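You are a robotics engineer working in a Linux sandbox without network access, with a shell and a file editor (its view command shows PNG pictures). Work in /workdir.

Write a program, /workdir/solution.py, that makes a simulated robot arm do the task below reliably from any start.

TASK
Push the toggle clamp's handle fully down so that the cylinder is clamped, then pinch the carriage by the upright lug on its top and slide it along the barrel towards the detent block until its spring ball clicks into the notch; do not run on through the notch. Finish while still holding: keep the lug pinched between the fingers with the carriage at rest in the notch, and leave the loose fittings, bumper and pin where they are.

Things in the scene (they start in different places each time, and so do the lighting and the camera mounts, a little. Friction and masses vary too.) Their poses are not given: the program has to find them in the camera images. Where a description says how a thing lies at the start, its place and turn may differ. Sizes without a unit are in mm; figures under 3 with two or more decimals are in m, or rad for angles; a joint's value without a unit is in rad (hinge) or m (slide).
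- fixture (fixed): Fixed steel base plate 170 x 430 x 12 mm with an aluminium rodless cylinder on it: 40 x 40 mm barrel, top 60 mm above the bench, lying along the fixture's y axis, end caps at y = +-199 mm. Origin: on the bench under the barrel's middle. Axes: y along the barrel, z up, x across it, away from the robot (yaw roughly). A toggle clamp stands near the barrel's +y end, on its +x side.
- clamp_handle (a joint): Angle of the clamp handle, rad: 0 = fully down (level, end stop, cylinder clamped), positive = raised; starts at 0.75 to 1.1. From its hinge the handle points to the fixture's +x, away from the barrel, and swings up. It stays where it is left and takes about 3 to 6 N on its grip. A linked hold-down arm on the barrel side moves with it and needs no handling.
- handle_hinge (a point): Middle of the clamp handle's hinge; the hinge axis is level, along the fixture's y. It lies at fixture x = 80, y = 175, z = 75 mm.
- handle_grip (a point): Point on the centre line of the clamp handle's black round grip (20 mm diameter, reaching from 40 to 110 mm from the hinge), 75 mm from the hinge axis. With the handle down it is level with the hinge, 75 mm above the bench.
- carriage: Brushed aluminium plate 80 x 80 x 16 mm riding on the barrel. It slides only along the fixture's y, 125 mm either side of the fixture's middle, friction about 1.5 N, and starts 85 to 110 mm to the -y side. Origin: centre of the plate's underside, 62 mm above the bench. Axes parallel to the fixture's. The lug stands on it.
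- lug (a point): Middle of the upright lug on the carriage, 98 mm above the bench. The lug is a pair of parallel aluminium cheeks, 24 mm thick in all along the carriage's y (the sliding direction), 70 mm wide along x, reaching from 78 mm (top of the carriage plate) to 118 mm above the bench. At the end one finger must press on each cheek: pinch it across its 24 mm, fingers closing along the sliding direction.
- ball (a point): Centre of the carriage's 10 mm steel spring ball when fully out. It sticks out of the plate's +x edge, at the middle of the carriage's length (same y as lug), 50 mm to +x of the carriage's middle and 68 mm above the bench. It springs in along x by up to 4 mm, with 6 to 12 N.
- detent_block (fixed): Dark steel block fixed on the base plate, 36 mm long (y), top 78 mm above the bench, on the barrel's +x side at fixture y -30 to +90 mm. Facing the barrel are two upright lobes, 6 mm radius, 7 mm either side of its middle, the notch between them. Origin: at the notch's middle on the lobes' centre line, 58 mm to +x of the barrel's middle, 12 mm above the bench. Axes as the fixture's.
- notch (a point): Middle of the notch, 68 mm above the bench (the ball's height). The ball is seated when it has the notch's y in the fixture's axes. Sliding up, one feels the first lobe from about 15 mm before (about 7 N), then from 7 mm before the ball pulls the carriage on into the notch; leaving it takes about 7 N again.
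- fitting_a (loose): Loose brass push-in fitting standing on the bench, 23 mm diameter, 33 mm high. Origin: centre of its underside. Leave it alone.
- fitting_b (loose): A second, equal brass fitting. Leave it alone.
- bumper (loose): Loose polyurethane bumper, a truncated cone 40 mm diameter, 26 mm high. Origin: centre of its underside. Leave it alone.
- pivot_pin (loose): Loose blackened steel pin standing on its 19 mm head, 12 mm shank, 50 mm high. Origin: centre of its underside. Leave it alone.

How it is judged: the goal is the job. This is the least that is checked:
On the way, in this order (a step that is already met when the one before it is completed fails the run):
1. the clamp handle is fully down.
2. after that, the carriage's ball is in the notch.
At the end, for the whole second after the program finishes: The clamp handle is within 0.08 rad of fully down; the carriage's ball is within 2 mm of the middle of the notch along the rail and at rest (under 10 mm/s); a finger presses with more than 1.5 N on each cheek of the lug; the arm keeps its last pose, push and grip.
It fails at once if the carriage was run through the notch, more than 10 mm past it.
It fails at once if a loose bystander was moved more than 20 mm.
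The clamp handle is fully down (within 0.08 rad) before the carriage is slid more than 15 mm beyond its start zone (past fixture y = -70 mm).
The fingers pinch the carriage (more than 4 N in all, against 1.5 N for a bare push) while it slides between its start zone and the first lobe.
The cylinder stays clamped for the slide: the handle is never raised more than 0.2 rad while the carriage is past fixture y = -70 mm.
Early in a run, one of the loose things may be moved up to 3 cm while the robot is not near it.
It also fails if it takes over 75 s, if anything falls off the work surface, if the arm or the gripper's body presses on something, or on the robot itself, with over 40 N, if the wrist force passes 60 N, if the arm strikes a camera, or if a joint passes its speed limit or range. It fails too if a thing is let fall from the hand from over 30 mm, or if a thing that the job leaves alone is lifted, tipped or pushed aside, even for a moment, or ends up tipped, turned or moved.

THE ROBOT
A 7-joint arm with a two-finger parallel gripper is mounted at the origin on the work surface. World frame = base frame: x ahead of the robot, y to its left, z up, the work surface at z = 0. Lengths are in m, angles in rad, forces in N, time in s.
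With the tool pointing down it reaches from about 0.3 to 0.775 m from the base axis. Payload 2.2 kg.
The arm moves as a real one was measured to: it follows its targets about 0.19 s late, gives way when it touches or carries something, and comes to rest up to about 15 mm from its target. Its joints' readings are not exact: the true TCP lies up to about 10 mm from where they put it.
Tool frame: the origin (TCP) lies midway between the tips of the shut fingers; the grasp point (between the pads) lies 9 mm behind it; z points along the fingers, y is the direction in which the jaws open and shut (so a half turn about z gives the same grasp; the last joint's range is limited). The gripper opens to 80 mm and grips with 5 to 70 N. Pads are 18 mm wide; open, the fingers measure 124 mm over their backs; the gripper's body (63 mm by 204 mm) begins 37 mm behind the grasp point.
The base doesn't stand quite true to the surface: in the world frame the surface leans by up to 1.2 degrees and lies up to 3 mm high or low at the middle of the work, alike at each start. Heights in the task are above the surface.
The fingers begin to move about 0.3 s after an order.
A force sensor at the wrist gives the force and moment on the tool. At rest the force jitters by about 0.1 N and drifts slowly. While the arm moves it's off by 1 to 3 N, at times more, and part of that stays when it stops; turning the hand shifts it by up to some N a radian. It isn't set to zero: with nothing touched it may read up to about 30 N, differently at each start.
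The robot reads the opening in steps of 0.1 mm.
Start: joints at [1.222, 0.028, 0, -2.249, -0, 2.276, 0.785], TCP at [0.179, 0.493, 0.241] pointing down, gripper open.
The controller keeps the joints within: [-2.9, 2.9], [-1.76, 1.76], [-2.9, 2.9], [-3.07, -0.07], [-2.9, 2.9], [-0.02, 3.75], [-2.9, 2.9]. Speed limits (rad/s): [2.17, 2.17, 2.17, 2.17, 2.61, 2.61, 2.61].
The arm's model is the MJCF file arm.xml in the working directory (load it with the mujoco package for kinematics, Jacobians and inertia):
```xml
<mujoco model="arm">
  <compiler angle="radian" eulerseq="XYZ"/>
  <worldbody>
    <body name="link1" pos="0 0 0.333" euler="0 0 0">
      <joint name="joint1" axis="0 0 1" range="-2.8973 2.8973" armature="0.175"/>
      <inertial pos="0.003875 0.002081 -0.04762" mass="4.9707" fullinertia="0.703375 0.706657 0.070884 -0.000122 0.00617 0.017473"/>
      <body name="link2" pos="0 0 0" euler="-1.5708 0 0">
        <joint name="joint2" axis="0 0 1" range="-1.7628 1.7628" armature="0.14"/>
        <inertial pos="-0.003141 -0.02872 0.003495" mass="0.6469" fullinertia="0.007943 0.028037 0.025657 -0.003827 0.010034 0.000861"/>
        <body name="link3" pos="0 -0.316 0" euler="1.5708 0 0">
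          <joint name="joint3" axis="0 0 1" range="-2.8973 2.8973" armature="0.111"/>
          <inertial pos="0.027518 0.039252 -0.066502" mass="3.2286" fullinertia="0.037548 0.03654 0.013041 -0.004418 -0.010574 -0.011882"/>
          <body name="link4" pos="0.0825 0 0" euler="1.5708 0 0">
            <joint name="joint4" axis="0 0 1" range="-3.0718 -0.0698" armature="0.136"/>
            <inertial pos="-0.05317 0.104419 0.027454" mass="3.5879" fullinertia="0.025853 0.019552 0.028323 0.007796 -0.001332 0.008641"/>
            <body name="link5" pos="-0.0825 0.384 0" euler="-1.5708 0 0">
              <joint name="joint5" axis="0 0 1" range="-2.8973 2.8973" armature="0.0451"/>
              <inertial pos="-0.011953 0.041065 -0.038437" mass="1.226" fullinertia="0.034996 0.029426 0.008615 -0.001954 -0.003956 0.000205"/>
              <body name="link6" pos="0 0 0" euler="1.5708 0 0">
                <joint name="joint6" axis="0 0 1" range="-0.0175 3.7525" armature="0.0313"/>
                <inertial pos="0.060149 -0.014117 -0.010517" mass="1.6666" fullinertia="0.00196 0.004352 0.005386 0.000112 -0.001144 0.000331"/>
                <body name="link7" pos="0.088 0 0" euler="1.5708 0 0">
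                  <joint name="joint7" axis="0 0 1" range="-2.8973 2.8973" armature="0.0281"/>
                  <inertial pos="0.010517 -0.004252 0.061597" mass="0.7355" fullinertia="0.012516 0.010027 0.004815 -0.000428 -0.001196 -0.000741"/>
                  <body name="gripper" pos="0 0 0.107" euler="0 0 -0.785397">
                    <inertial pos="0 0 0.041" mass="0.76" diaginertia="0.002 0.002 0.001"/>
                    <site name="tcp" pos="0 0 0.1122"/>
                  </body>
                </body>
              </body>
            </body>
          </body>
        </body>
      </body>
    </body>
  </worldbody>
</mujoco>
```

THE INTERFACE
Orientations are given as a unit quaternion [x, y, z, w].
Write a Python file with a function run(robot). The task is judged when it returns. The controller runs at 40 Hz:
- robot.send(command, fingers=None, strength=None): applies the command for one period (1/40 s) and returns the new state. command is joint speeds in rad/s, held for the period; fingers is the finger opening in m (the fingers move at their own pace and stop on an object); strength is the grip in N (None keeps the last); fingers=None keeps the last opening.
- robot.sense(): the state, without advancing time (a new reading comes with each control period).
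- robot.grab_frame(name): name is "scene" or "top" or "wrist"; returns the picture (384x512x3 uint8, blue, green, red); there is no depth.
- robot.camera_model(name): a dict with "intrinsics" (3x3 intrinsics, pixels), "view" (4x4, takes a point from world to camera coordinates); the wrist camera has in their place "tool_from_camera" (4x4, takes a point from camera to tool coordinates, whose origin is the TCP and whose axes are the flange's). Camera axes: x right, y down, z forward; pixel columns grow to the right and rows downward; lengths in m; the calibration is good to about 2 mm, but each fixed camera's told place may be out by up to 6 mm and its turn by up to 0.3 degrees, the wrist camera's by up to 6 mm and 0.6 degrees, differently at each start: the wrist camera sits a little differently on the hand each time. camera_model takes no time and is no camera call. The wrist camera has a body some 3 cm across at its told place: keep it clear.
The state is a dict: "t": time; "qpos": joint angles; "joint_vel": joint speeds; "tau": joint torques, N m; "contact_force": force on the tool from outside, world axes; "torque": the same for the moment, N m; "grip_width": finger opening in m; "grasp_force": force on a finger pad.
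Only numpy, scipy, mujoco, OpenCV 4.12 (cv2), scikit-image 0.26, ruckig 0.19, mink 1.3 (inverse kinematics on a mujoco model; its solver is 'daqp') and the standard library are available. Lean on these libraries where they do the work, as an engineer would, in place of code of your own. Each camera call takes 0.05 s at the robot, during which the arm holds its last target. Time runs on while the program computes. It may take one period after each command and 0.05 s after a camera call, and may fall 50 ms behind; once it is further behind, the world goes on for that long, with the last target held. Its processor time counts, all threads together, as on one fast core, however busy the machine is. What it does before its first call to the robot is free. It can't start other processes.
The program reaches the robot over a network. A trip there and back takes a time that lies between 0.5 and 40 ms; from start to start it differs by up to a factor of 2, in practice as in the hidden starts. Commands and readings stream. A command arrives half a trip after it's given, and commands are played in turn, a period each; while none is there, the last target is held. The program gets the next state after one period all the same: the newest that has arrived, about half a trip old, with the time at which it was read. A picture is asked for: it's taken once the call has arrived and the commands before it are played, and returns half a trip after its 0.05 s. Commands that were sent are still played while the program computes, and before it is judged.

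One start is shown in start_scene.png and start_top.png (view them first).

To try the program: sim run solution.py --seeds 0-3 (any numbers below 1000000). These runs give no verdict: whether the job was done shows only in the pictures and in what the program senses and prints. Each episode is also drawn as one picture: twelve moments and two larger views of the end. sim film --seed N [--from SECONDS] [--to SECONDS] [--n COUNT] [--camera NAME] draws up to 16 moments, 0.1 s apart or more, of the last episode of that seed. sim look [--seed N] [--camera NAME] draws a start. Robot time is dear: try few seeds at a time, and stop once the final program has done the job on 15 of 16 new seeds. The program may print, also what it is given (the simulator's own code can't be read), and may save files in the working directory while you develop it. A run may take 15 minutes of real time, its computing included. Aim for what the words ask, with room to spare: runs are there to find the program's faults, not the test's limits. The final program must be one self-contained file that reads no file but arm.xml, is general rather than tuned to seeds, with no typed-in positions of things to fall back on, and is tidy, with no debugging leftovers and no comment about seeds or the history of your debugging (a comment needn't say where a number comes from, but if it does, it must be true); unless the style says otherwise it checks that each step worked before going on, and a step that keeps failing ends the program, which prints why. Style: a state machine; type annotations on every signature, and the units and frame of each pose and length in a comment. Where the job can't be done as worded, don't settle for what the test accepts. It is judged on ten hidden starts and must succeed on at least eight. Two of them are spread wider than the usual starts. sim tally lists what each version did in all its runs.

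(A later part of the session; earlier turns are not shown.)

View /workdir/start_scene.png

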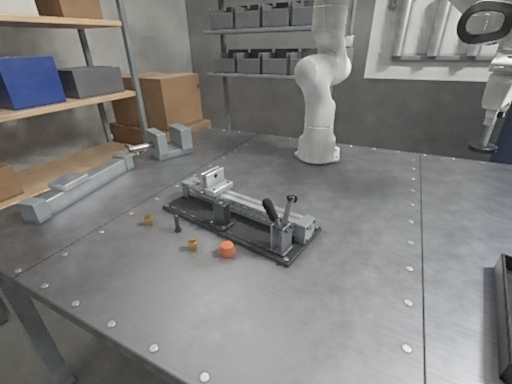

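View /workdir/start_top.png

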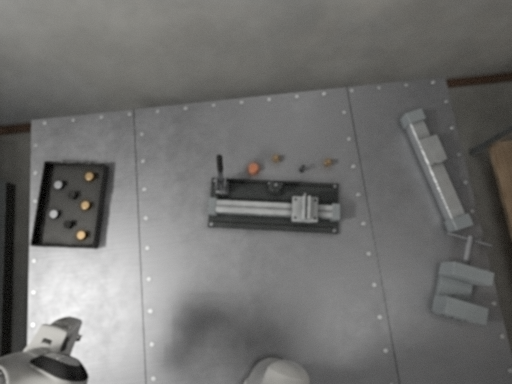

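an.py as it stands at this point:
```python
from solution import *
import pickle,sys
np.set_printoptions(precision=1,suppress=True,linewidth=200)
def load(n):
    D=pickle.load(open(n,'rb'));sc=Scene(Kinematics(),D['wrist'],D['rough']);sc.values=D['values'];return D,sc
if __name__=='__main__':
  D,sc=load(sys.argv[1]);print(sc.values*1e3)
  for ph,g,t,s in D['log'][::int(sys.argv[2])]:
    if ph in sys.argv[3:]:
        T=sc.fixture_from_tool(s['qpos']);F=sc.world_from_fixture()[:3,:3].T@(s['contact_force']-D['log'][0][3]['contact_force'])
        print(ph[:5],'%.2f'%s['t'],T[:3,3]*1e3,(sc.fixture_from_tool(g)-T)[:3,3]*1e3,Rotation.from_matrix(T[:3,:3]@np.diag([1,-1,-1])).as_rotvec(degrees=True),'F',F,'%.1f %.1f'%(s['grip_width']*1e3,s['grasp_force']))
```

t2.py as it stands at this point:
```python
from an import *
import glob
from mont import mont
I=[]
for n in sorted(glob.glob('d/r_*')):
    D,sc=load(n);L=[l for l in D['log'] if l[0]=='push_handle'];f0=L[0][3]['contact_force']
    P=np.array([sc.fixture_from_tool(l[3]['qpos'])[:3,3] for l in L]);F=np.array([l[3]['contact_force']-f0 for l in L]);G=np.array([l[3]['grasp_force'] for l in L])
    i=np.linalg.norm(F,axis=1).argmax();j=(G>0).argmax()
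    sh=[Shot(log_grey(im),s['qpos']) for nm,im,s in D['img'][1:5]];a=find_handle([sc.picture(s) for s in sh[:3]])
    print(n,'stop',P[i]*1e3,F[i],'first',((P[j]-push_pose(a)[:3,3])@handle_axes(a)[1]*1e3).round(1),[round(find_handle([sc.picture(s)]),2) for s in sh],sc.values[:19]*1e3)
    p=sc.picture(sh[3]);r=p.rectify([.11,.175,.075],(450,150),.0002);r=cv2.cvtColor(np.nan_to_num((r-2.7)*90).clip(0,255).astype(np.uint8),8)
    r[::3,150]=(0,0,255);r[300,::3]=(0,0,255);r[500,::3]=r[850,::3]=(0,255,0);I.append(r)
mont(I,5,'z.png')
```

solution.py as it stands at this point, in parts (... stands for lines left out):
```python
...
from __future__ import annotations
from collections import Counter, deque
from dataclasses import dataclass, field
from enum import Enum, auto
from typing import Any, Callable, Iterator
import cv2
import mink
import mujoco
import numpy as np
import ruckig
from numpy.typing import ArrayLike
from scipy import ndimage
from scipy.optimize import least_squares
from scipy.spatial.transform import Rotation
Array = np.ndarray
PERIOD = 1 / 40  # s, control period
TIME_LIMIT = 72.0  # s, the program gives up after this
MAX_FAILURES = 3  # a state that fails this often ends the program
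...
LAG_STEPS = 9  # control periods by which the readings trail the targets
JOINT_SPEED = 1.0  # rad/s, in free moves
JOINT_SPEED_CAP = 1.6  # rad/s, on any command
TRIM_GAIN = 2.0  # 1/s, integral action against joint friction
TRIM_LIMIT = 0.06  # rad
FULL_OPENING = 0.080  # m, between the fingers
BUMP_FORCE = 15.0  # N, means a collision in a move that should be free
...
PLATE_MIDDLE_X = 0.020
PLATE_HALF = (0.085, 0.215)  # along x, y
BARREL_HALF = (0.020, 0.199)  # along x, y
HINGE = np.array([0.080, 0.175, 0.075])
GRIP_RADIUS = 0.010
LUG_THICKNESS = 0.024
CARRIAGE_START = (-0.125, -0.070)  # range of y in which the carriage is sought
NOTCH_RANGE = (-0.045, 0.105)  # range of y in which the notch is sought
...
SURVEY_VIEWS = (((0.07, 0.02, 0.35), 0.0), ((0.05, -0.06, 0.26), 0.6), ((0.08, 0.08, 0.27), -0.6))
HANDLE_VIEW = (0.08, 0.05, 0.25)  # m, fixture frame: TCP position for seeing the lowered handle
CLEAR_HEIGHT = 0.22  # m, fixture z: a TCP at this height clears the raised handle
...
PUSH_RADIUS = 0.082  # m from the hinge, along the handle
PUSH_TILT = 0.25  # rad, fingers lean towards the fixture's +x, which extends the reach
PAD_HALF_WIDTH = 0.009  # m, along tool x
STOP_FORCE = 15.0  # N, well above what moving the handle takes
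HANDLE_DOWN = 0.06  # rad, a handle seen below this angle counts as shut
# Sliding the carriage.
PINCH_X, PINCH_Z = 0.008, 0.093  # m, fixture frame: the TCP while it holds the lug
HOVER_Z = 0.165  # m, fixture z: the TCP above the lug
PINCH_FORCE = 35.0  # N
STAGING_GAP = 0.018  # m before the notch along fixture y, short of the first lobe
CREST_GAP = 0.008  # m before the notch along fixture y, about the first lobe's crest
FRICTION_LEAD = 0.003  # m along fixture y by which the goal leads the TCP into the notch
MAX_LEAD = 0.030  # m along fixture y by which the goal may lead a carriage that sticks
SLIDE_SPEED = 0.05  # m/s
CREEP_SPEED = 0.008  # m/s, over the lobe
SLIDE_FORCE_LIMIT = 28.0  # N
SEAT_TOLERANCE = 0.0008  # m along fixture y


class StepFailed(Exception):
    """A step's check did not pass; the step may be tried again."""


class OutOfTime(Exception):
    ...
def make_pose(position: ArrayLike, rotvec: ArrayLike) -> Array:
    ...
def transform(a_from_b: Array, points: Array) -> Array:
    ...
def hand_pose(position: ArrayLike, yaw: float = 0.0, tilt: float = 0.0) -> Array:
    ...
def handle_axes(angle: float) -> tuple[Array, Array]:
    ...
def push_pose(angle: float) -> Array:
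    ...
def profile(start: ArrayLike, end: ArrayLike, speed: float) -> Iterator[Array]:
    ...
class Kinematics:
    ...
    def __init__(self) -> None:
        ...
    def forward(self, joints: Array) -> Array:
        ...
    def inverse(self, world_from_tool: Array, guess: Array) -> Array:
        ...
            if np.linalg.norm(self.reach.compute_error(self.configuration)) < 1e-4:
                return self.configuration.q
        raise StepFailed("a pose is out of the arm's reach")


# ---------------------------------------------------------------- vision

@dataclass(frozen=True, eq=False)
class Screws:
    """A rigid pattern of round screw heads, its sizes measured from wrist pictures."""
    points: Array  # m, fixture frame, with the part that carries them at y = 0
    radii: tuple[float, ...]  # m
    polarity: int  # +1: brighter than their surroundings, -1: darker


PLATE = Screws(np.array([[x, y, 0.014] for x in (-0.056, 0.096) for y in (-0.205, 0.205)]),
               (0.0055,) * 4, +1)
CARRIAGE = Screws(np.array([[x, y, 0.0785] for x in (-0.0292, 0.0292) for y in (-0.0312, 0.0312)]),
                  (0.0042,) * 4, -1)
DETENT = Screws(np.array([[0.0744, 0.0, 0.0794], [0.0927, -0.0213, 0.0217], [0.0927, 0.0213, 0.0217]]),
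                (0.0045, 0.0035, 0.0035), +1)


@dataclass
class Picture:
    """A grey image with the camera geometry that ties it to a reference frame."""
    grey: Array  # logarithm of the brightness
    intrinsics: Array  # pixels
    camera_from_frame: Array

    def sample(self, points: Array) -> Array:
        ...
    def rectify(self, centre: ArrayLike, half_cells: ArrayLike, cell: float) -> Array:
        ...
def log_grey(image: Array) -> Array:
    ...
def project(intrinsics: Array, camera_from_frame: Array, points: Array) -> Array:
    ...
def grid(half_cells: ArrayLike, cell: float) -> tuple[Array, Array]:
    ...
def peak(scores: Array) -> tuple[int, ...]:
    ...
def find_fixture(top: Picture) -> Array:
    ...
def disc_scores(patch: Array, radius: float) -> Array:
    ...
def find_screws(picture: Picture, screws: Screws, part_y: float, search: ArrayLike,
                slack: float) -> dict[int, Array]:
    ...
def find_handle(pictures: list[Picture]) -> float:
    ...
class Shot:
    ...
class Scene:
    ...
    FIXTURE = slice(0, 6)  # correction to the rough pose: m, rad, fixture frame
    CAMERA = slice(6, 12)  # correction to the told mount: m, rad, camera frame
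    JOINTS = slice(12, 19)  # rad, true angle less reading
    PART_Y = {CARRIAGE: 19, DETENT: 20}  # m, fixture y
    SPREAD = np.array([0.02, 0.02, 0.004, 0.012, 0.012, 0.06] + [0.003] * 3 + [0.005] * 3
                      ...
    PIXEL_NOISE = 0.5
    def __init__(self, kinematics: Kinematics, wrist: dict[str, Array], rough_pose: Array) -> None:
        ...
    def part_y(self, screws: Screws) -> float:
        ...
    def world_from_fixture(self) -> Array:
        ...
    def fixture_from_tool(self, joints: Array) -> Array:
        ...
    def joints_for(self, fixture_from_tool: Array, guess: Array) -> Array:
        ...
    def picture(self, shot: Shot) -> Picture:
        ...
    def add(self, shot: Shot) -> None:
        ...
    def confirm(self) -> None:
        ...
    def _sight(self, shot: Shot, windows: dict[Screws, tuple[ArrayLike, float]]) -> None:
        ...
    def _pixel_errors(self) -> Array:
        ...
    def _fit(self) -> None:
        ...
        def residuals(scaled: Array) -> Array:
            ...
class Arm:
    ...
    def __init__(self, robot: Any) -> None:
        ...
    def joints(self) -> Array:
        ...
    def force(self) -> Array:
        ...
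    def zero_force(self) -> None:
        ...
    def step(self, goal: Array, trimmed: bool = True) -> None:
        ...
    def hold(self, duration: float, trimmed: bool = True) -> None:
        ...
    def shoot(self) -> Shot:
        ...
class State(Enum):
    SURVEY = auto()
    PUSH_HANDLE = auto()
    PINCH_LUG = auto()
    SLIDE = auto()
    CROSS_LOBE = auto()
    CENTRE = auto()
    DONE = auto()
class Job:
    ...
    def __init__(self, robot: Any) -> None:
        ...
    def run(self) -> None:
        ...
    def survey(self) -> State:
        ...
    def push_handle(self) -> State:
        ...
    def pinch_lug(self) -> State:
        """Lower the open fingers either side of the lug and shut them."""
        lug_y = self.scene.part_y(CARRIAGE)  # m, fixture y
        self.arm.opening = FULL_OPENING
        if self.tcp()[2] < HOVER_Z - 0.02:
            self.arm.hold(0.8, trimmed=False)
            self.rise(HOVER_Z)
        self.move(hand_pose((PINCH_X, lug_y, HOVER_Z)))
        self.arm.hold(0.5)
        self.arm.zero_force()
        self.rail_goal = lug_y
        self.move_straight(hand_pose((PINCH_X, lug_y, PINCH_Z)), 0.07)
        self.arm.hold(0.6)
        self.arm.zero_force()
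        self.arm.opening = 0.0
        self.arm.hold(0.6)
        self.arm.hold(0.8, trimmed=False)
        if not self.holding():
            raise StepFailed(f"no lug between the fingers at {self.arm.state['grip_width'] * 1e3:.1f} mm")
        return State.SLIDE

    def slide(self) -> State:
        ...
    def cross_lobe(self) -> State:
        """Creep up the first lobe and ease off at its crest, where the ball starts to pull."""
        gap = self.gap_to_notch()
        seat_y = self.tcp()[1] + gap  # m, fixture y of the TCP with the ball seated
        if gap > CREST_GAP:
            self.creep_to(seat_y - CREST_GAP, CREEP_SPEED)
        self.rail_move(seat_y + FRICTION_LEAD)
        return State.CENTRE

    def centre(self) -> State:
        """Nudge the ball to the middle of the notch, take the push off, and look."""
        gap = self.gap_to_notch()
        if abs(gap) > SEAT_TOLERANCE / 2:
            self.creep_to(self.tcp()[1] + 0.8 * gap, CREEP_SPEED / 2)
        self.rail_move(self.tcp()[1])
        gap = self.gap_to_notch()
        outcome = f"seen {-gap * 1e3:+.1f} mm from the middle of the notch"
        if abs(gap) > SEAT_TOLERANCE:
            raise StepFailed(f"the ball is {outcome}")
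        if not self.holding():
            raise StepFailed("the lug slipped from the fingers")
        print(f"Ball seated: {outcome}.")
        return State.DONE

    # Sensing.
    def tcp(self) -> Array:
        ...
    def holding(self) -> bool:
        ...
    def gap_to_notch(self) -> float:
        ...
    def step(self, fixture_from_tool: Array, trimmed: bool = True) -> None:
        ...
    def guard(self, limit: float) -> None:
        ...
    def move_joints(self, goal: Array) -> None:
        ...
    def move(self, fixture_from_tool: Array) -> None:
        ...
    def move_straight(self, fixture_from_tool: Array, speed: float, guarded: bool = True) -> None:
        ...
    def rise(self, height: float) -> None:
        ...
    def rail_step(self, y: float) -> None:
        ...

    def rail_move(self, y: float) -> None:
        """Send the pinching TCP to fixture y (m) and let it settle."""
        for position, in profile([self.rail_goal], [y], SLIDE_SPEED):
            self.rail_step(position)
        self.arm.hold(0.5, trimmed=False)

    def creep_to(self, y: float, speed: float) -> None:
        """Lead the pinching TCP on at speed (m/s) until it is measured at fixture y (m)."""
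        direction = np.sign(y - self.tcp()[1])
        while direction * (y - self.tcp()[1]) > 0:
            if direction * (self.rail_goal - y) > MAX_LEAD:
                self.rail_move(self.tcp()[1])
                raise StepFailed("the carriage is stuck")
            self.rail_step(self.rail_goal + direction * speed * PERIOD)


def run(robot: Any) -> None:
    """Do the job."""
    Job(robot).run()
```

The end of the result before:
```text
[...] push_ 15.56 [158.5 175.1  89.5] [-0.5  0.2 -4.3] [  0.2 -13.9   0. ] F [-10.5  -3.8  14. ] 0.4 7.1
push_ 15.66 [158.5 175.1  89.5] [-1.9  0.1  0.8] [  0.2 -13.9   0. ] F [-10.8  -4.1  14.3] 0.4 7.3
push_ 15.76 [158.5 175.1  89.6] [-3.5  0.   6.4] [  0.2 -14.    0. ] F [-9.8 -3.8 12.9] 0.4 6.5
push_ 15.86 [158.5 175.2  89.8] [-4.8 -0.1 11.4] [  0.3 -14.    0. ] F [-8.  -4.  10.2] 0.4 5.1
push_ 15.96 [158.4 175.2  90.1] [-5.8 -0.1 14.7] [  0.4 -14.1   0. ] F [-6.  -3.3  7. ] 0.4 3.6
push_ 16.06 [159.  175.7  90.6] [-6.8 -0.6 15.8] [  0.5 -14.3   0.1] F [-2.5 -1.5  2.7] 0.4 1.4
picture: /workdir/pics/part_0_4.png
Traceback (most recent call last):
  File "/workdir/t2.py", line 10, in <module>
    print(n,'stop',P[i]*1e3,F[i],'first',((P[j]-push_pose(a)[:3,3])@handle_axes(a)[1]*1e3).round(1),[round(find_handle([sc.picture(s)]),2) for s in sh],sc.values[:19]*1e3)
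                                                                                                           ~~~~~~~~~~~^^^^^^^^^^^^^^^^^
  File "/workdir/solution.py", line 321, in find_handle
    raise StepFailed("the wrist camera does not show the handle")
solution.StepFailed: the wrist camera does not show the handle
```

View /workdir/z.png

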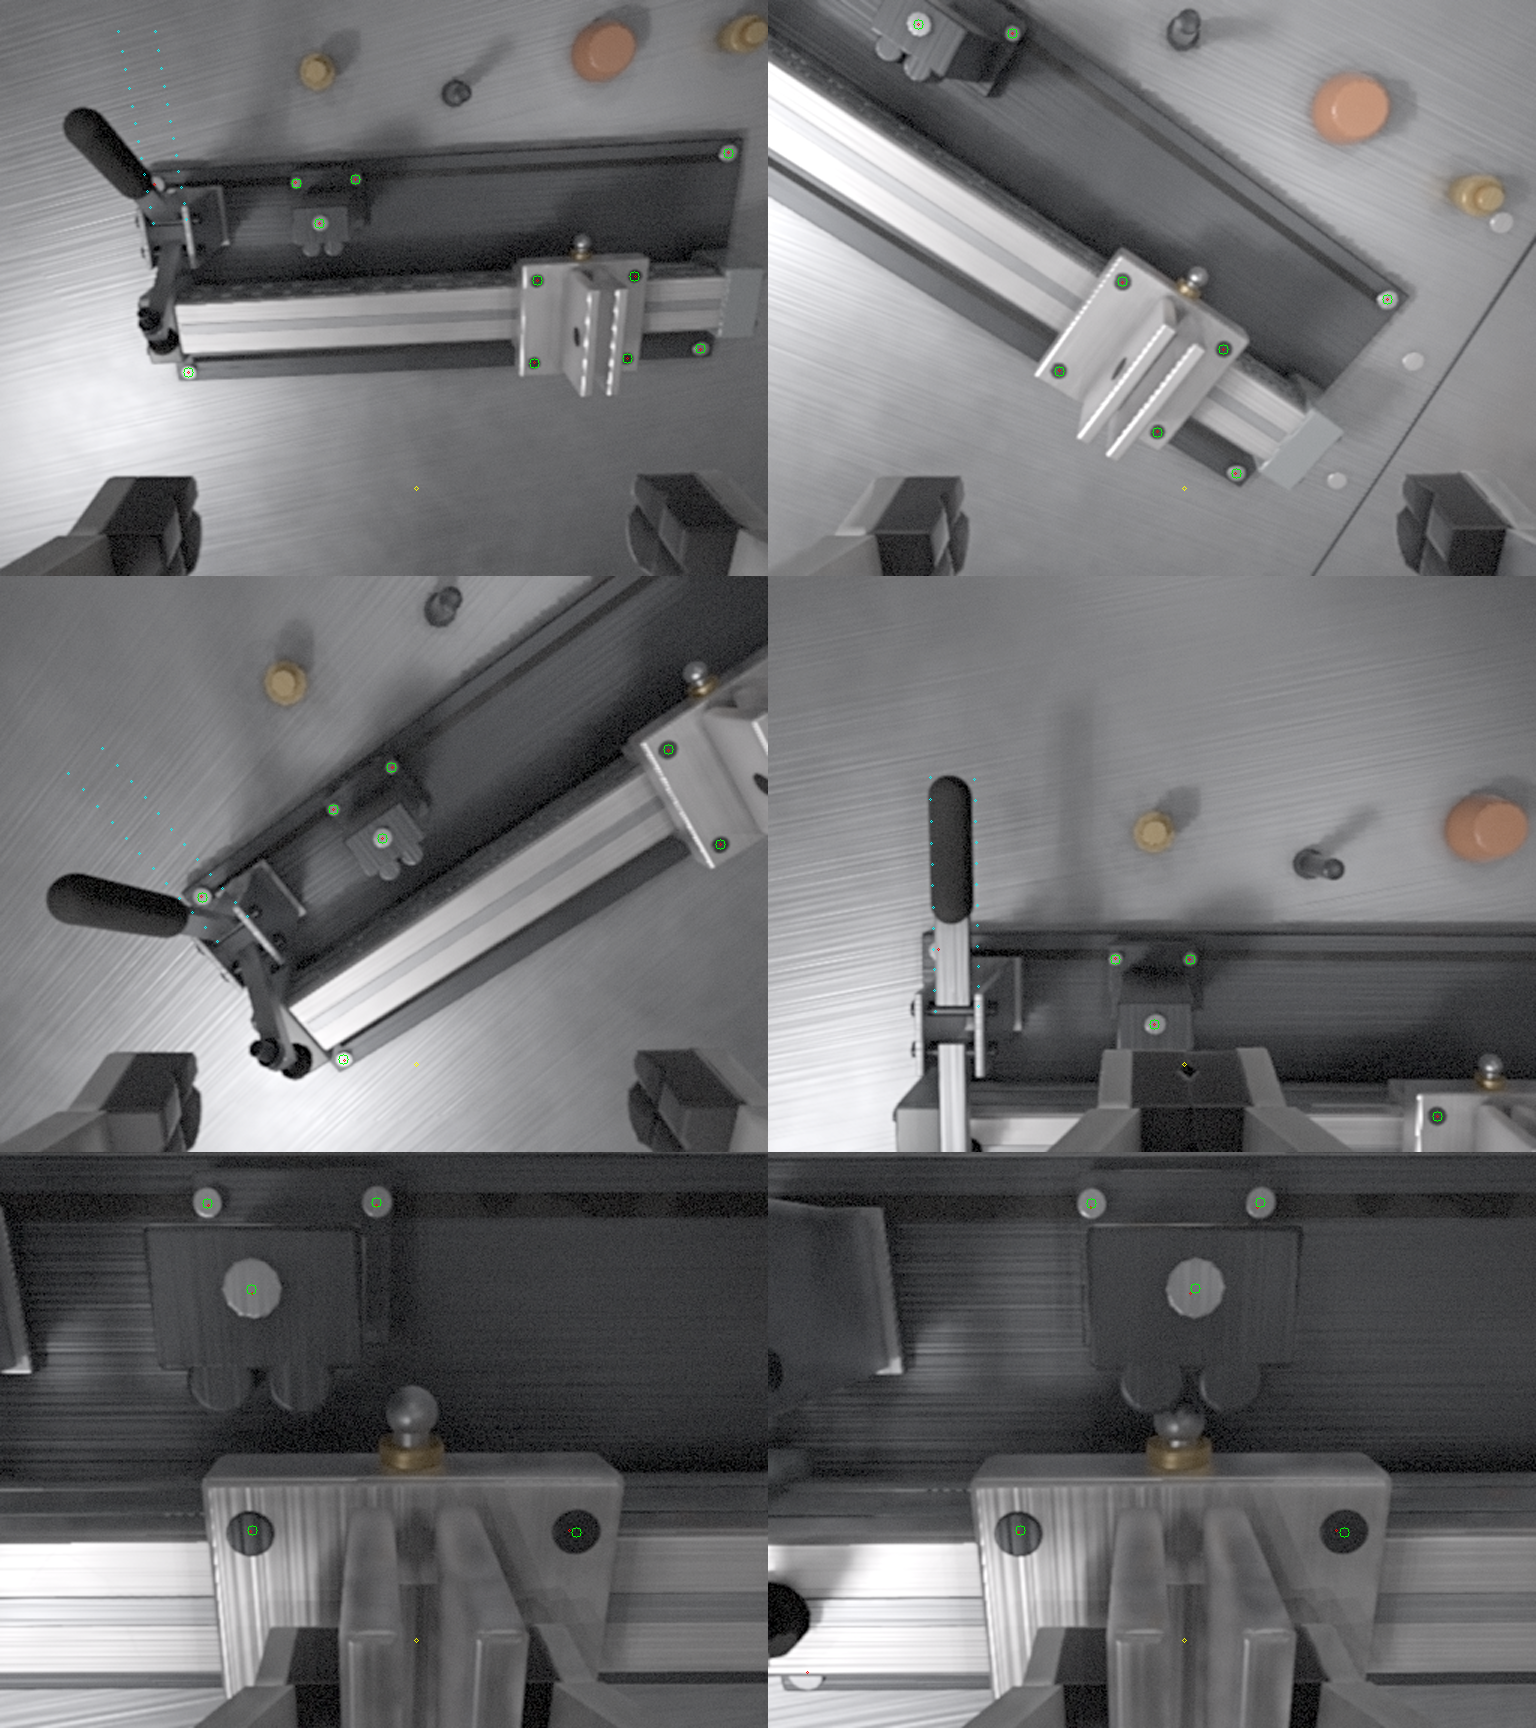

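```bash
cd /workdir; sed -i 's/2) for s in sh\]/2) for s in (sh[0],sh[2],sh[3])]/' t2.py; python t2.py
cat > ba3.py <<'E'
from an import *
import glob
np.set_printoptions(precision=2)
S=[]
for n in sorted(glob.glob('d/r_*')):
    D,sc=load(n);sc.shots=[Shot(log_grey(im),s['qpos']) for nm,im,s in D['img'][1:] if sc.fixture_from_tool(s['qpos'])[2,3]>.15];sc.confirm();S.append(sc)
def setg(g):
    g=g/1e3
    PLATE.points[:]=[[x,y,g[3]] for x in (.02-g[0]+g[1],.02+g[0]+g[1]) for y in (-g[2],g[2])]
    CARRIAGE.points[:]=[[x,y,.0783] for x in (-g[4],g[4]) for y in (-g[5],g[5])]
    DETENT.points[:]=[[g[6],0,g[7]],[g[8],-g[9],g[10]],[g[8],g[9],g[10]]]
def res(x):
    setg(x[:11]);r=[]
    for k,sc in enumerate(S):
        z=x[11+21*k:][:21];sc.values=sc.prior+z*sc.SPREAD;e=sc._pixel_errors().ravel()/.2;r+=[e/(1+(e/2)**2)**.35,z]
    return np.concatenate(r)
x=np.r_[[76,0,205,14,29.2,31.2,74.4,79.4,92.7,21.3,21.7],np.concatenate([(s.values-s.prior)/s.SPREAD for s in S])]
s=least_squares(res,x,max_nfev=25);print(s.x[:11],np.sqrt(np.diag(np.linalg.inv(s.jac.T@s.jac)))[:11]);res(s.x)
for sc in S: print(sc.values*1e3,np.median(abs(sc._pixel_errors())))
E
python ba3.py
```

View /workdir/z.png

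```text
d/r_04135.pkl stop [161.1 175.7  87. ] [-11.   -0.4  14.8] first -1.7 [1.01, 1.01, 0.04] [-0.5  0.4  2.1  2.  -2.9 -4.   0.6 -0.9  1.7  1.3  1.5  2.3  0.   3.6 -1.5  0.7 19.1 -4.8 16.1]
d/r_21682.pkl stop [158.5 175.1  89.5] [-11.8  -2.8  14.6] first -0.6 [1.07, 1.07, 0.06] [ 2.2 -3.1  0.8  5.8 -1.5 -0.3 -1.2  2.2 -2.5  3.6  2.5  4.1  0.2  2.7 -0.6  0.2 20.8 -6.6 25.2]
d/r_45067.pkl stop [159.  175.5  88.6] [-11.8  -1.8  14.9] first -0.2 [0.86, 0.86, 0.04] [-6.8  1.2  1.3  4.  -2.5  3.1 -0.9 -4.4 -1.   0.5 -4.3  0.5 -0.1  2.8 -1.3 -0.8 21.  -6.5 15.8]
d/r_93063.pkl stop [160.8 176.   87.9] [-9.8 -1.7 14.9] first -1.1 [0.95, 0.95, 0.03] [ -0.7 -10.8   1.2   4.4  -3.2   0.7   3.3  -2.1   0.6   3.8   2.5   2.6   0.5   3.4  -0.9  -0.3  21.   -7.7  21.3]
d/r_95058.pkl stop [159.2 176.2  89.2] [-10.5  -0.3  14.3] first 0.3 [0.94, 0.95, 0.04] [-4.4 -6.2  1.2  4.4 -4.6 10.  -1.8 -4.2  2.5  2.6  3.2  4.   0.2  1.7 -1.5  1.1 18.1 -7.4 22.6]
[ 75.06   0.03 203.17  14.27  29.04  31.02  73.88  79.83  91.98  20.93  22.61] [0.25 0.4  0.61 1.25 0.06 0.06 0.17 0.36 0.19 0.05 0.44]
[   0.26    0.96    3.96    5.24    1.18   -3.76    0.41   -1.85    1.86   -0.21    2.73    2.52   -0.      5.95   -1.48    0.71   20.95   -5.08   14.64 -107.59   22.05] 0.1309184773501002
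[  1.2   -1.93   2.72   7.29   2.48   4.3   -0.95   2.76  -3.31   5.11   2.78   3.82   0.05   4.95   2.29  -1.13  22.19  -7.23  22.95 -96.4   15.38] 0.10466246500166676
[ -6.72   1.47   3.13   7.13   2.67   7.94   0.36  -4.91  -1.51  -0.59  -5.93  -0.54  -0.19   5.04   0.71  -2.01  20.91  -5.9   13.49 -93.93  57.8 ] 0.0861149639105605
[  -0.12  -10.92    2.77    6.76    2.02    4.55    4.5    -3.03    0.62    1.97    1.06    1.67    0.41    5.54    0.07   -1.85   20.76   -6.02   19.14 -109.98   20.6 ] 0.07340041858125801
[ -6.63  -5.     3.39   5.98   2.72  13.67  -1.55  -3.32   0.36   2.82   3.87   3.93   0.1    4.12   0.48  -3.13  19.83  -7.05  20.42 -87.5   79.22] 0.08252577076270029
```

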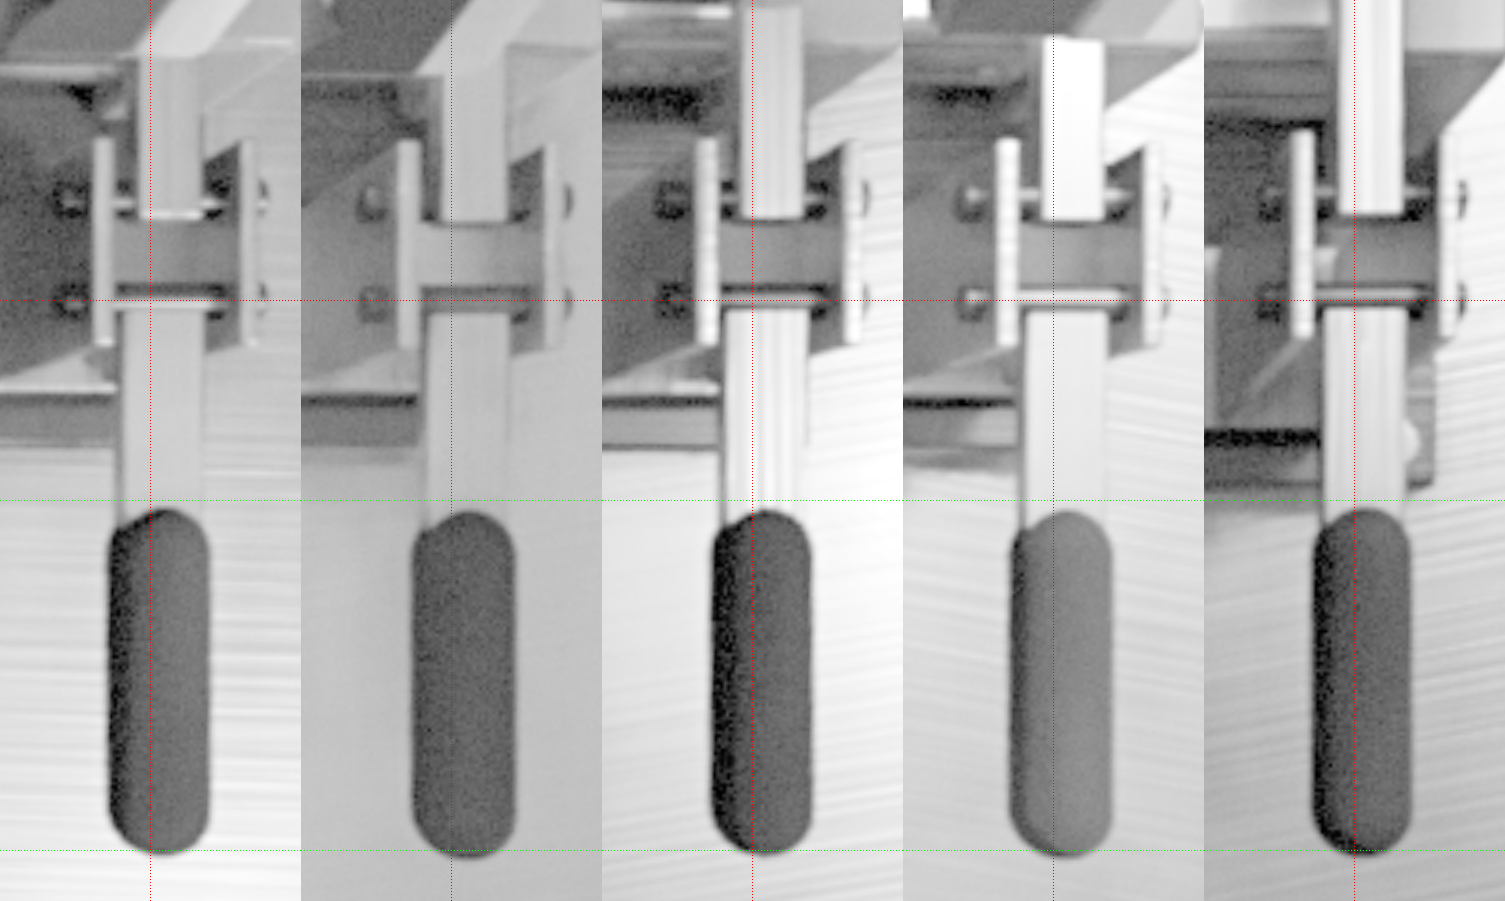

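```bash
cd /workdir; python - <<'E'
s=open('solution.py').read()
a=s.index('PLATE = Screws');b=s.index('@dataclass\nclass Picture')
s=s[:a]+'''PLATE = Screws(np.array([[x, y, 0.0143] for x in (-0.055, 0.095) for y in (-0.203, 0.203)]),
               (0.0055,) * 4, +1)
CARRIAGE = Screws(np.array([[x, y, 0.0783] for x in (-0.029, 0.029) for y in (-0.031, 0.031)]),
                  (0.0042,) * 4, -1)
DETENT = Screws(np.array([[0.074, 0.0, 0.080], [0.092, -0.021, 0.0226], [0.092, 0.021, 0.0226]]),
                (0.005, 0.004, 0.004), +1)


'''+s[b:]
open('solution.py','w').write(s)
E
cat > t3.py <<'E'
from an import *
import glob,solution
for n in sorted(glob.glob('d/r_*')):
    D,sc=load(n);sc=Scene(sc.kinematics,D['wrist'],D['rough']);sh=[Shot(log_grey(im),s['qpos']) for nm,im,s in D['img'][1:]]
    for s in sh[:3]: sc.add(s)
    c=[len(s.sightings) for s in sh[:3]];sc.confirm();sc.add(sh[3]);g=[]
    for s in sh[4:]:
        T=sc.fixture_from_tool(s.joints)
        if T[2,3]>.12: continue
        r=[[(P[1]-S.points[i,1]-sc.part_y(DETENT))*1e3 for i,P in find_screws(sc.picture(s),S,y,(.006,.008),.002).items()] for S,y in((DETENT,sc.part_y(DETENT)),(CARRIAGE,T[1,3]))]
        g.append('%d%d %.1f(k%.1f)'%(len(r[0]),len(r[1]),np.mean(r[1])-np.mean(r[0]),(T[1,3]-sc.part_y(DETENT))*1e3))
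    print(n,c,[len(s.sightings) for s in sh[:4]],'%.2f'%find_handle([sc.picture(sh[3])]),'rms %.2f'%sc._pixel_errors().std(),g)
E
python t3.py; python an.py d/r_45067.pkl 4 cross_lobe centre
```

```text
d/r_04135.pkl [8, 9, 6] [11, 9, 6, 5] -0.02 rms 0.23 ['32 -26.2(k-24.9)', '32 0.4(k1.9)', '32 -0.5(k1.0)']
d/r_21682.pkl [10, 9, 7] [11, 9, 7, 5] 0.01 rms 0.19 []
d/r_45067.pkl [10, 9, 7] [11, 9, 7, 6] -0.02 rms 0.31 ['32 -22.8(k-23.0)', '32 -0.2(k-0.4)', '32 -0.3(k-0.5)']
d/r_93063.pkl [9, 9, 6] [11, 9, 6, 4] -0.02 rms 0.31 ['32 -24.6(k-24.4)', '32 0.3(k0.4)', '32 -0.2(k-0.1)']
d/r_95058.pkl [9, 8, 7] [11, 8, 7, 4] -0.03 rms 0.41 ['32 -27.8(k-26.8)', '32 1.1(k2.2)']
[ -6.8   1.2   1.3   4.   -2.5   3.1  -0.9  -4.4  -1.    0.5  -4.3   0.5  -0.1   2.8  -1.3  -0.8  21.   -6.5  15.8 -95.   58.2]
cross 28.43 [ 8.  34.3 93.2] [-0.   5.9 -0.2] [ 0.1 -0.5  0.2] F [ 1.6 -1.5 -1. ] 23.9 34.9
cross 28.59 [ 8.  34.3 93.2] [-0.   6.3 -0.2] [ 0.1 -0.5  0.2] F [ 1.6 -1.6 -1. ] 23.9 34.9
cross 28.69 [ 8.  34.4 93.2] [-0.   7.1 -0.2] [ 0.1 -0.5  0.2] F [ 1.7 -1.6 -1. ] 23.9 34.9
cross 28.79 [ 8.  34.4 93.2] [-0.   7.8 -0.2] [ 0.1 -0.5  0.2] F [ 1.7 -1.7 -0.8] 23.9 34.9
cross 28.89 [ 8.  34.7 93.2] [-0.   8.3 -0.2] [ 0.2 -0.5  0.2] F [ 1.8 -1.7 -1.1] 23.9 34.9
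cross 28.99 [ 8.  35.4 93.2] [-0.   8.4 -0.2] [ 0.2 -0.5  0.2] F [ 1.8 -1.7 -0.7] 23.9 34.9
cross 29.09 [ 8.  36.3 93.2] [ 0.   8.3 -0.2] [ 0.2 -0.6  0.2] F [ 1.6 -2.  -1.2] 23.9 34.9
cross 29.19 [ 8.  37.2 93.2] [-0.   8.2 -0.2] [ 0.2 -0.6  0.2] F [ 1.7 -2.1 -0.7] 23.9 34.9
cross 29.29 [ 8.  38.1 93.2] [ 0.   8.2 -0.2] [ 0.2 -0.6  0.2] F [ 1.5 -2.  -0.8] 23.9 34.9
cross 29.39 [ 8.  38.9 93.2] [ 0.   8.2 -0.2] [ 0.2 -0.6  0.2] F [ 1.7 -1.9 -0.8] 23.9 34.9
cross 29.49 [ 8.  39.6 93.2] [ 0.   8.2 -0.2] [ 0.2 -0.6  0.2] F [ 1.9 -1.8 -0.8] 23.9 34.9
cross 29.59 [ 8.  40.4 93.2] [ 0.   8.2 -0.2] [ 0.2 -0.6  0.2] F [ 1.7 -1.9 -0.5] 23.9 34.9
cross 29.69 [ 8.  41.2 93.2] [ 0.   8.2 -0.2] [ 0.2 -0.6  0.2] F [ 1.4 -1.7 -0.7] 23.9 34.9
cross 29.79 [ 8.  42.  93.2] [ 0.   8.2 -0.2] [ 0.2 -0.6  0.2] F [ 1.4 -1.9 -0.8] 23.9 34.9
cross 29.89 [ 8.  42.5 93.2] [ 0.   8.6 -0.2] [ 0.2 -0.6  0.2] F [ 1.1 -3.7 -0.4] 23.9 34.9
cross 29.99 [ 8.  42.5 93.2] [ 0.   9.4 -0.2] [ 0.2 -0.6  0.2] F [ 1.3 -3.4 -0.4] 23.9 34.9
cross 30.09 [ 8.  42.5 93.2] [ 0.  10.1 -0.2] [ 0.2 -0.6  0.2] F [ 1.1 -3.5 -0.5] 23.9 34.9
cross 30.19 [ 8.  42.5 93.2] [ 0.  10.9 -0.2] [ 0.2 -0.6  0.2] F [ 1.  -4.  -0.5] 23.9 34.9
cross 30.29 [ 8.  42.5 93.2] [ 0.  11.7 -0.2] [ 0.2 -0.6  0.2] F [ 1.1 -4.3 -0.4] 23.9 34.9
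cross 30.39 [ 8.  42.5 93.2] [ 0.  12.5 -0.2] [ 0.2 -0.6  0.2] F [ 1.2 -4.6 -0.3] 23.9 34.9
cross 30.49 [ 8.  42.6 93.2] [ 0.  13.3 -0.2] [ 0.2 -0.6  0.2] F [ 1.1 -5.3 -0.5] 23.9 34.9
cross 30.59 [ 8.  42.6 93.2] [ 0.  14.  -0.2] [ 0.2 -0.6  0.2] F [ 1.  -5.6 -0.3] 23.9 34.9
cross 30.69 [ 8.  42.6 93.2] [ 0.  14.8 -0.2] [ 0.2 -0.6  0.2] F [ 0.9 -6.1 -0.4] 23.9 34.9
cross 30.79 [ 8.  42.7 93.2] [ 0.  15.6 -0.2] [ 0.2 -0.6  0.2] F [ 1.  -6.3 -0.5] 23.9 34.9
cross 30.89 [ 8.  42.7 93.2] [ 0.  16.3 -0.2] [ 0.2 -0.6  0.1] F [ 0.8 -6.9 -0.3] 23.9 34.9
cross 30.99 [ 8.  42.7 93.2] [ 0.  17.1 -0.2] [ 0.2 -0.6  0.1] F [ 0.9 -7.4 -0.5] 23.9 34.9
cross 31.09 [ 8.  42.7 93.2] [ 0.  17.9 -0.2] [ 0.1 -0.6  0.1] F [ 0.9 -7.7 -0.3] 23.9 34.9
cross 31.19 [ 8.  42.8 93.2] [ 0.  18.7 -0.2] [ 0.1 -0.5  0.1] F [ 0.6 -8.  -0.2] 23.9 34.9
cross 31.29 [ 8.  42.9 93.2] [ 0.  19.3 -0.2] [ 0.1 -0.5  0.1] F [ 0.8 -8.2 -0.2] 23.9 34.9
cross 31.39 [ 8.  43.5 93.2] [ 0.  19.5 -0.2] [ 0.1 -0.5  0.1] F [ 1.  -7.8 -0.3] 23.9 34.9
cross 31.49 [ 7.9 44.5 93.2] [ 0.1 19.3 -0.2] [ 0.1 -0.5  0.1] F [ 0.9 -7.3 -0.4] 23.9 34.9
cross 31.59 [ 7.9 46.2 93.2] [ 0.1 18.5 -0.2] [ 0.1 -0.6  0.2] F [ 1.  -6.5 -0.9] 23.9 34.9
cross 31.69 [ 7.9 48.9 93.2] [ 0.1 16.5 -0.2] [ 0.1 -0.6  0.2] F [ 1.  -4.  -0.6] 23.9 34.9
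cross 31.79 [ 7.9 53.5 93.2] [ 0.1 12.3 -0.2] [ 0.2 -0.6  0.2] F [ 2.  -0.4 -1.4] 23.9 34.9
cross 31.89 [ 7.9 58.9 93.3] [ 0.1  6.5 -0.3] [ 0.2 -0.7  0.2] F [ 1.3 -5.  -0. ] 23.9 34.9
cross 31.99 [ 7.9 58.9 93.3] [ 0.1  5.2 -0.3] [ 0.2 -0.7  0.2] F [ 1.1 -3.  -0.6] 23.9 34.9
cross 32.09 [ 7.9 58.9 93.3] [ 0.1  3.7 -0.3] [ 0.2 -0.7  0.2] F [ 0.8 -2.8 -0.4] 23.9 34.9
cross 32.19 [ 7.9 58.5 93.2] [ 0.1  2.8 -0.2] [ 0.2 -0.6  0.2] F [ 0.1 -2.6  1. ] 23.9 34.9
cross 32.29 [ 7.9 57.9 93.2] [ 0.1  3.1 -0.2] [ 0.1 -0.6  0.1] F [-1.7 -3.3  4. ] 23.9 35.0
cross 32.39 [ 7.9 57.3 93.2] [ 0.1  3.6 -0.2] [ 0.1 -0.6  0.1] F [-2.3 -3.4  4.1] 23.9 35.0
cross 32.49 [ 7.9 57.  93.2] [ 0.1  3.9 -0.2] [ 0.1 -0.6  0. ] F [-2.5 -3.7  4.3] 23.9 35.0
cross 32.59 [ 7.9 57.  93.2] [ 0.1  3.9 -0.2] [ 0.1 -0.6  0. ] F [-2.5 -3.9  4.3] 23.9 35.0
cross 32.69 [ 7.9 57.  93.2] [ 0.1  3.9 -0.2] [ 0.1 -0.6  0. ] F [-2.3 -3.7  4.2] 23.9 35.0
cross 32.79 [ 7.9 57.  93.2] [ 0.1  3.9 -0.2] [ 0.1 -0.6  0. ] F [-2.4 -3.7  4.2] 23.9 35.0
centr 32.89 [ 7.9 57.  93.2] [ 0.1  3.9 -0.2] [ 0.1 -0.6  0. ] F [-2.5 -3.8  4.3] 23.9 35.0
centr 32.99 [ 7.9 57.  93.2] [ 0.1  3.9 -0.2] [ 0.1 -0.6  0. ] F [-2.4 -3.8  4.4] 23.9 35.0
centr 33.15 [ 7.9 57.  93.2] [ 0.1  4.3 -0.2] [ 0.1 -0.6  0. ] F [-2.4 -3.9  4.3] 23.9 35.0
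centr 33.25 [ 7.9 57.  93.2] [ 0.1  4.7 -0.2] [ 0.1 -0.6  0. ] F [-2.4 -3.9  4.2] 23.9 35.0
centr 33.35 [ 7.9 57.  93.2] [ 0.1  5.1 -0.2] [ 0.1 -0.6  0. ] F [-2.3 -3.9  4.3] 23.9 35.0
centr 33.45 [ 7.9 57.  93.2] [ 0.1  5.5 -0.2] [ 0.1 -0.6  0. ] F [-2.3 -3.8  4.2] 23.9 35.0
centr 33.55 [ 7.9 57.  93.2] [ 0.1  5.9 -0.2] [ 0.1 -0.6  0. ] F [-2.4 -3.6  4.4] 23.9 35.0
centr 33.65 [ 7.9 57.  93.2] [ 0.1  6.3 -0.2] [ 0.1 -0.6  0. ] F [-2.3 -3.7  4.2] 23.9 35.0
centr 33.75 [ 7.9 57.  93.2] [ 0.1  6.7 -0.2] [ 0.1 -0.6  0. ] F [-2.2 -3.7  3.9] 23.9 35.0
centr 33.85 [ 7.9 57.  93.2] [ 0.1  7.1 -0.2] [ 0.1 -0.6  0. ] F [-2.4 -3.6  3.9] 23.9 35.0
centr 33.95 [ 7.9 57.  93.2] [ 0.1  7.5 -0.2] [ 0.1 -0.6  0. ] F [-2.3 -3.8  3.9] 23.9 35.0
centr 34.05 [ 7.9 57.  93.2] [ 0.1  7.9 -0.2] [ 0.1 -0.6  0. ] F [-2.2 -3.7  3.7] 23.9 35.0
centr 34.15 [ 7.9 57.  93.2] [ 0.1  8.3 -0.2] [ 0.1 -0.6  0. ] F [-2.3 -3.7  3.6] 23.9 35.0
centr 34.25 [ 7.9 57.  93.2] [ 0.1  8.7 -0.2] [ 0.1 -0.6  0. ] F [-2.1 -3.8  3.5] 23.9 35.0
centr 34.35 [ 7.9 57.  93.2] [ 0.1  9.1 -0.2] [ 0.1 -0.6  0. ] F [-2.1 -3.9  3.4] 23.9 35.0
centr 34.45 [ 7.9 57.  93.2] [ 0.1  9.5 -0.2] [ 0.1 -0.6  0. ] F [-2.  -4.   3.1] 23.9 35.0
centr 34.55 [ 7.9 57.1 93.2] [ 0.1  9.9 -0.2] [ 0.1 -0.6  0. ] F [-1.9 -4.2  3.1] 23.9 35.0
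centr 34.65 [ 7.9 57.1 93.2] [ 0.1 10.3 -0.2] [ 0.1 -0.6  0. ] F [-1.7 -4.5  2.9] 23.9 35.0
centr 34.75 [ 7.9 57.1 93.2] [ 0.1 10.7 -0.2] [ 0.1 -0.6  0. ] F [-1.6 -4.6  2.9] 23.9 35.0
centr 34.85 [ 7.9 57.1 93.2] [ 0.1 11.1 -0.2] [ 0.1 -0.6  0. ] F [-1.6 -4.8  2.8] 23.9 35.0
centr 34.95 [ 7.9 57.1 93.2] [ 0.1 11.5 -0.2] [ 0.1 -0.6  0. ] F [-1.6 -5.   2.6] 23.9 35.0
centr 35.05 [ 7.9 57.1 93.2] [ 0.1 11.9 -0.2] [ 0.1 -0.6  0. ] F [-1.5 -5.2  2.5] 23.9 35.0
centr 35.15 [ 7.9 57.1 93.2] [ 0.1 12.2 -0.2] [ 0.1 -0.5  0. ] F [-1.4 -5.5  2.5] 23.9 35.0
centr 35.25 [ 7.9 57.1 93.2] [ 0.1 12.6 -0.2] [ 0.1 -0.5  0. ] F [-1.4 -5.5  2.1] 23.9 35.0
centr 35.35 [ 7.9 57.1 93.2] [ 0.1 13.  -0.2] [ 0.1 -0.5  0. ] F [-1.3 -5.9  1.9] 23.9 35.0
centr 35.45 [ 7.9 57.1 93.2] [ 0.1 13.4 -0.2] [ 0.1 -0.5  0. ] F [-1.2 -6.   2. ] 23.9 35.0
centr 35.55 [ 7.9 57.1 93.2] [ 0.1 13.8 -0.2] [ 0.1 -0.5  0. ] F [-1.2 -6.2  1.9] 23.9 35.0
centr 35.65 [ 7.9 57.2 93.2] [ 0.1 14.2 -0.2] [ 0.1 -0.5  0.1] F [-0.9 -6.3  1.9] 23.9 35.0
centr 35.75 [ 7.9 57.2 93.2] [ 0.1 14.6 -0.2] [ 0.1 -0.5  0.1] F [-1.  -6.5  1.7] 23.9 35.0
centr 35.85 [ 7.9 57.2 93.2] [ 0.1 15.  -0.2] [ 0.1 -0.5  0.1] F [-0.8 -6.8  1.7] 23.9 35.0
centr 35.95 [ 7.9 57.2 93.2] [ 0.1 15.4 -0.2] [ 0.1 -0.5  0.1] F [-0.6 -6.9  1.4] 23.9 35.0
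centr 36.05 [ 7.9 57.2 93.2] [ 0.1 15.8 -0.2] [ 0.1 -0.5  0.1] F [-0.7 -7.2  1.4] 23.9 35.0
centr 36.15 [ 7.9 57.2 93.3] [ 0.1 16.1 -0.3] [ 0.1 -0.5  0.1] F [-0.5 -7.2  1.2] 23.9 35.0
centr 36.25 [ 7.9 57.2 93.3] [ 0.1 16.5 -0.3] [ 0.1 -0.5  0.1] F [-0.3 -7.3  1.1] 23.9 35.0
centr 36.35 [ 7.9 57.2 93.3] [ 0.1 16.9 -0.3] [ 0.1 -0.5  0.1] F [-0.4 -7.6  1. ] 23.9 35.0
centr 36.45 [ 7.9 57.2 93.3] [ 0.1 17.3 -0.3] [ 0.1 -0.5  0.1] F [-0.3 -7.7  0.7] 23.9 35.0
centr 36.55 [ 7.9 57.3 93.3] [ 0.1 17.6 -0.3] [ 0.1 -0.5  0.1] F [ 0.3 -7.7  0.1] 23.9 35.0
centr 36.65 [ 7.9 57.5 93.3] [ 0.1 17.5 -0.3] [ 0.1 -0.5  0.1] F [ 0.4 -7.8 -0.3] 23.9 35.0
centr 36.75 [ 7.9 57.7 93.3] [ 0.1 16.7 -0.3] [ 0.1 -0.5  0.1] F [ 0.6 -7.6 -0.2] 23.9 35.0
centr 36.85 [ 7.9 57.7 93.3] [ 0.1 14.9 -0.3] [ 0.1 -0.5  0.1] F [ 0.7 -7.2 -0.3] 23.9 35.0
centr 36.95 [ 7.9 57.7 93.3] [ 0.1 11.9 -0.3] [ 0.1 -0.5  0.1] F [ 0.4 -7.  -0.2] 23.9 35.0
centr 37.05 [ 7.9 57.6 93.3] [ 0.1  8.3 -0.3] [ 0.1 -0.5  0.1] F [ 0.3 -5.7 -0.2] 23.9 35.0
centr 37.15 [ 7.9 57.6 93.3] [ 0.1  4.8 -0.3] [ 0.1 -0.5  0.1] F [ 0.1 -4.5 -0.5] 23.9 35.0
centr 37.25 [ 7.9 57.5 93.3] [ 0.1  2.  -0.3] [ 0.1 -0.6  0.1] F [-0.3 -3.5 -0.3] 23.9 35.0
centr 37.35 [ 8.  57.1 93.2] [ 0.   0.8 -0.2] [ 0.1 -0.5  0.1] F [-1.9 -3.   2.1] 23.9 35.0
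centr 37.45 [ 8.  56.9 93.2] [ 0.   0.5 -0.2] [ 0.1 -0.5  0. ] F [-2.3 -1.4  2.6] 23.9 35.0
centr 37.55 [ 8.  56.9 93.2] [ 0.   0.5 -0.2] [ 0.1 -0.5  0. ] F [-2.3 -1.6  2.6] 23.9 35.0
centr 37.65 [ 8.  56.9 93.2] [ 0.   0.5 -0.2] [ 0.1 -0.5  0. ] F [-2.2 -1.7  2.4] 23.9 35.0
centr 37.75 [ 8.  56.8 93.2] [ 0.   0.5 -0.2] [ 0.1 -0.5  0. ] F [-2.4 -1.7  2.7] 23.9 35.0
centr 37.85 [ 8.  56.9 93.2] [ 0.   0.5 -0.2] [ 0.1 -0.5  0. ] F [-2.3 -1.6  2.6] 23.9 35.0
centr 37.95 [ 8.  56.9 93.2] [ 0.   0.5 -0.2] [ 0.1 -0.5  0. ] F [-2.4 -1.7  2.5] 23.9 35.0
centr 38.05 [ 8.  56.9 93.2] [ 0.   0.5 -0.2] [ 0.1 -0.5  0. ] F [-2.2 -1.7  2.5] 23.9 35.0
centr 38.15 [ 8.  56.9 93.2] [ 0.   0.5 -0.2] [ 0.1 -0.5  0. ] F [-2.1 -1.7  2.7] 23.9 35.0
```

```bash
cd /workdir; cat > ed.py <<'E'
s=open('solution.py').read()
def rep(a,b):
    global s
    assert s.count(a)==1,a
    s=s.replace(a,b)
a=s.index('    def centre(self)');b=s.index('        if not self.holding():\n            raise StepFailed("the lug slipped')
s=s[:a]+'''    def centre(self) -> State:
        """Take the push off so that the ball centres itself; if it is seen not to, nudge it."""
        self.rail_move(self.tcp()[1])
        gap = self.gap_to_notch()
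        outcome = f"seen {-gap * 1e3:+.1f} mm from the middle of the notch"
        if abs(gap) > SEAT_TOLERANCE:
            nudge = gap - np.sign(gap) * SEAT_TOLERANCE / 2  # m along fixture y
            self.creep_to(self.tcp()[1] + nudge, NUDGE_LEAD)
            self.rail_move(self.tcp()[1])
            raise StepFailed(f"the ball was {outcome}")
'''+s[b:]
rep("self.creep_to(seat_y - CREST_GAP, CREEP_SPEED)","self.creep_to(seat_y - CREST_GAP, CLIMB_LEAD)")
rep('''        return State.CENTRE
''','''        if seat_y - self.tcp()[1] > CREST_GAP:
            raise StepFailed("the ball did not get over the first lobe")
        return State.CENTRE
''')
a=s.index('    def creep_to(self');b=s.index('\n\ndef run(robot')
s=s[:a]+'''    def creep_to(self, y: float, max_lead: float) -> None:
        """Lead the pinching TCP on until it is measured at fixture y (m), or until its goal
        lies max_lead (m) beyond that, which bounds the push."""
        direction = np.sign(y - self.tcp()[1])
        while direction * (y - self.tcp()[1]) > 0 and direction * (self.rail_goal - y) < max_lead:
            self.rail_step(self.rail_goal + direction * CREEP_SPEED * PERIOD)
'''+s[b:]
rep("MAX_LEAD = 0.030  # m along fixture y by which the goal may lead a carriage that sticks\n","CLIMB_LEAD = 0.028  # m along fixture y by which the goal may pass the crest\nNUDGE_LEAD = 0.009  # m along fixture y by which the goal may pass the notch: too little to leave it\n")
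rep("SEAT_TOLERANCE = 0.0008","SEAT_TOLERANCE = 0.0010")
open('solution.py','w').write(s)
E
python ed.py
cat > t4.py <<'E'
from an import *
import glob
cv2.setNumThreads(1)
rng=np.random.default_rng(0)
for n in sorted(glob.glob('d/r_*')):
    D,s0=load(n);out=[]
    q=s0.joints_for(push_pose(.3),D['img'][3][2]['qpos'])
    for k in range(int(sys.argv[1])):
        sc=Scene(s0.kinematics,D['wrist'],D['rough']@make_pose(rng.uniform(-1,1,3)*[.012,.012,.006],rng.uniform(-1,1,3)*[.01,.01,.035]))
        g=rng.uniform(.5,1.6)
        sh=[Shot(log_grey((im*g+rng.normal(0,3,im.shape)).clip(0,255).astype(np.uint8)),s['qpos']) for nm,im,s in D['img'][1:4]]
        try:
            for s in sh: sc.add(s)
            sc.confirm();out.append('%.1f/%.1f/%d'%(np.linalg.norm((sc.fixture_from_tool(q)-push_pose(.3))[:3,3])*1e3,abs(sc.values-s0.values)[19:].max()*1e3,sum(len(s.sightings) for s in sh)))
        except StepFailed as e: out.append(str(e)[-22:])
    print(n,*out)
E
python t4.py 12
```

```text
d/r_04135.pkl 2.1/0.9/26 4.4/1.1/26 4.1/1.1/26 3.8/0.9/26 4.1/1.1/26 2.8/1.1/26 4.3/1.0/26 2.3/0.9/26 3.7/0.9/26 4.2/1.0/26 3.2/0.9/26 3.4/1.0/26
d/r_21682.pkl 1.7/1.2/27 2.3/1.2/27 2.5/1.1/27 2.3/1.2/27 2.0/1.3/27 2.2/1.1/27 2.3/1.1/27 2.1/1.1/27 2.4/1.2/27 2.3/1.2/27 1.7/1.2/27 2.0/1.2/27
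d/r_45067.pkl 3.9/1.1/26 3.5/1.2/27 3.5/1.2/27 3.4/1.1/27 2.6/1.1/27 3.5/1.1/27 4.2/1.1/27 4.8/1.2/27 3.2/1.1/27 2.6/1.1/27 2.7/1.0/26 4.6/1.1/27
d/r_93063.pkl 3.4/1.1/26 4.0/1.0/26 2.0/1.0/26 4.2/1.0/26 3.5/1.0/26 4.3/1.0/26 1.8/1.0/26 3.2/1.0/25 3.8/1.0/26 2.2/1.0/26 3.6/1.1/26 1.7/1.0/26
d/r_95058.pkl 6.4/1.0/26 5.0/0.9/26 4.3/0.8/26 6.3/0.8/26 5.6/0.9/26 6.4/0.8/26 4.7/0.8/26 5.7/0.9/26 4.0/0.8/26 4.3/0.9/26 6.3/1.0/25 4.5/0.8/26
```

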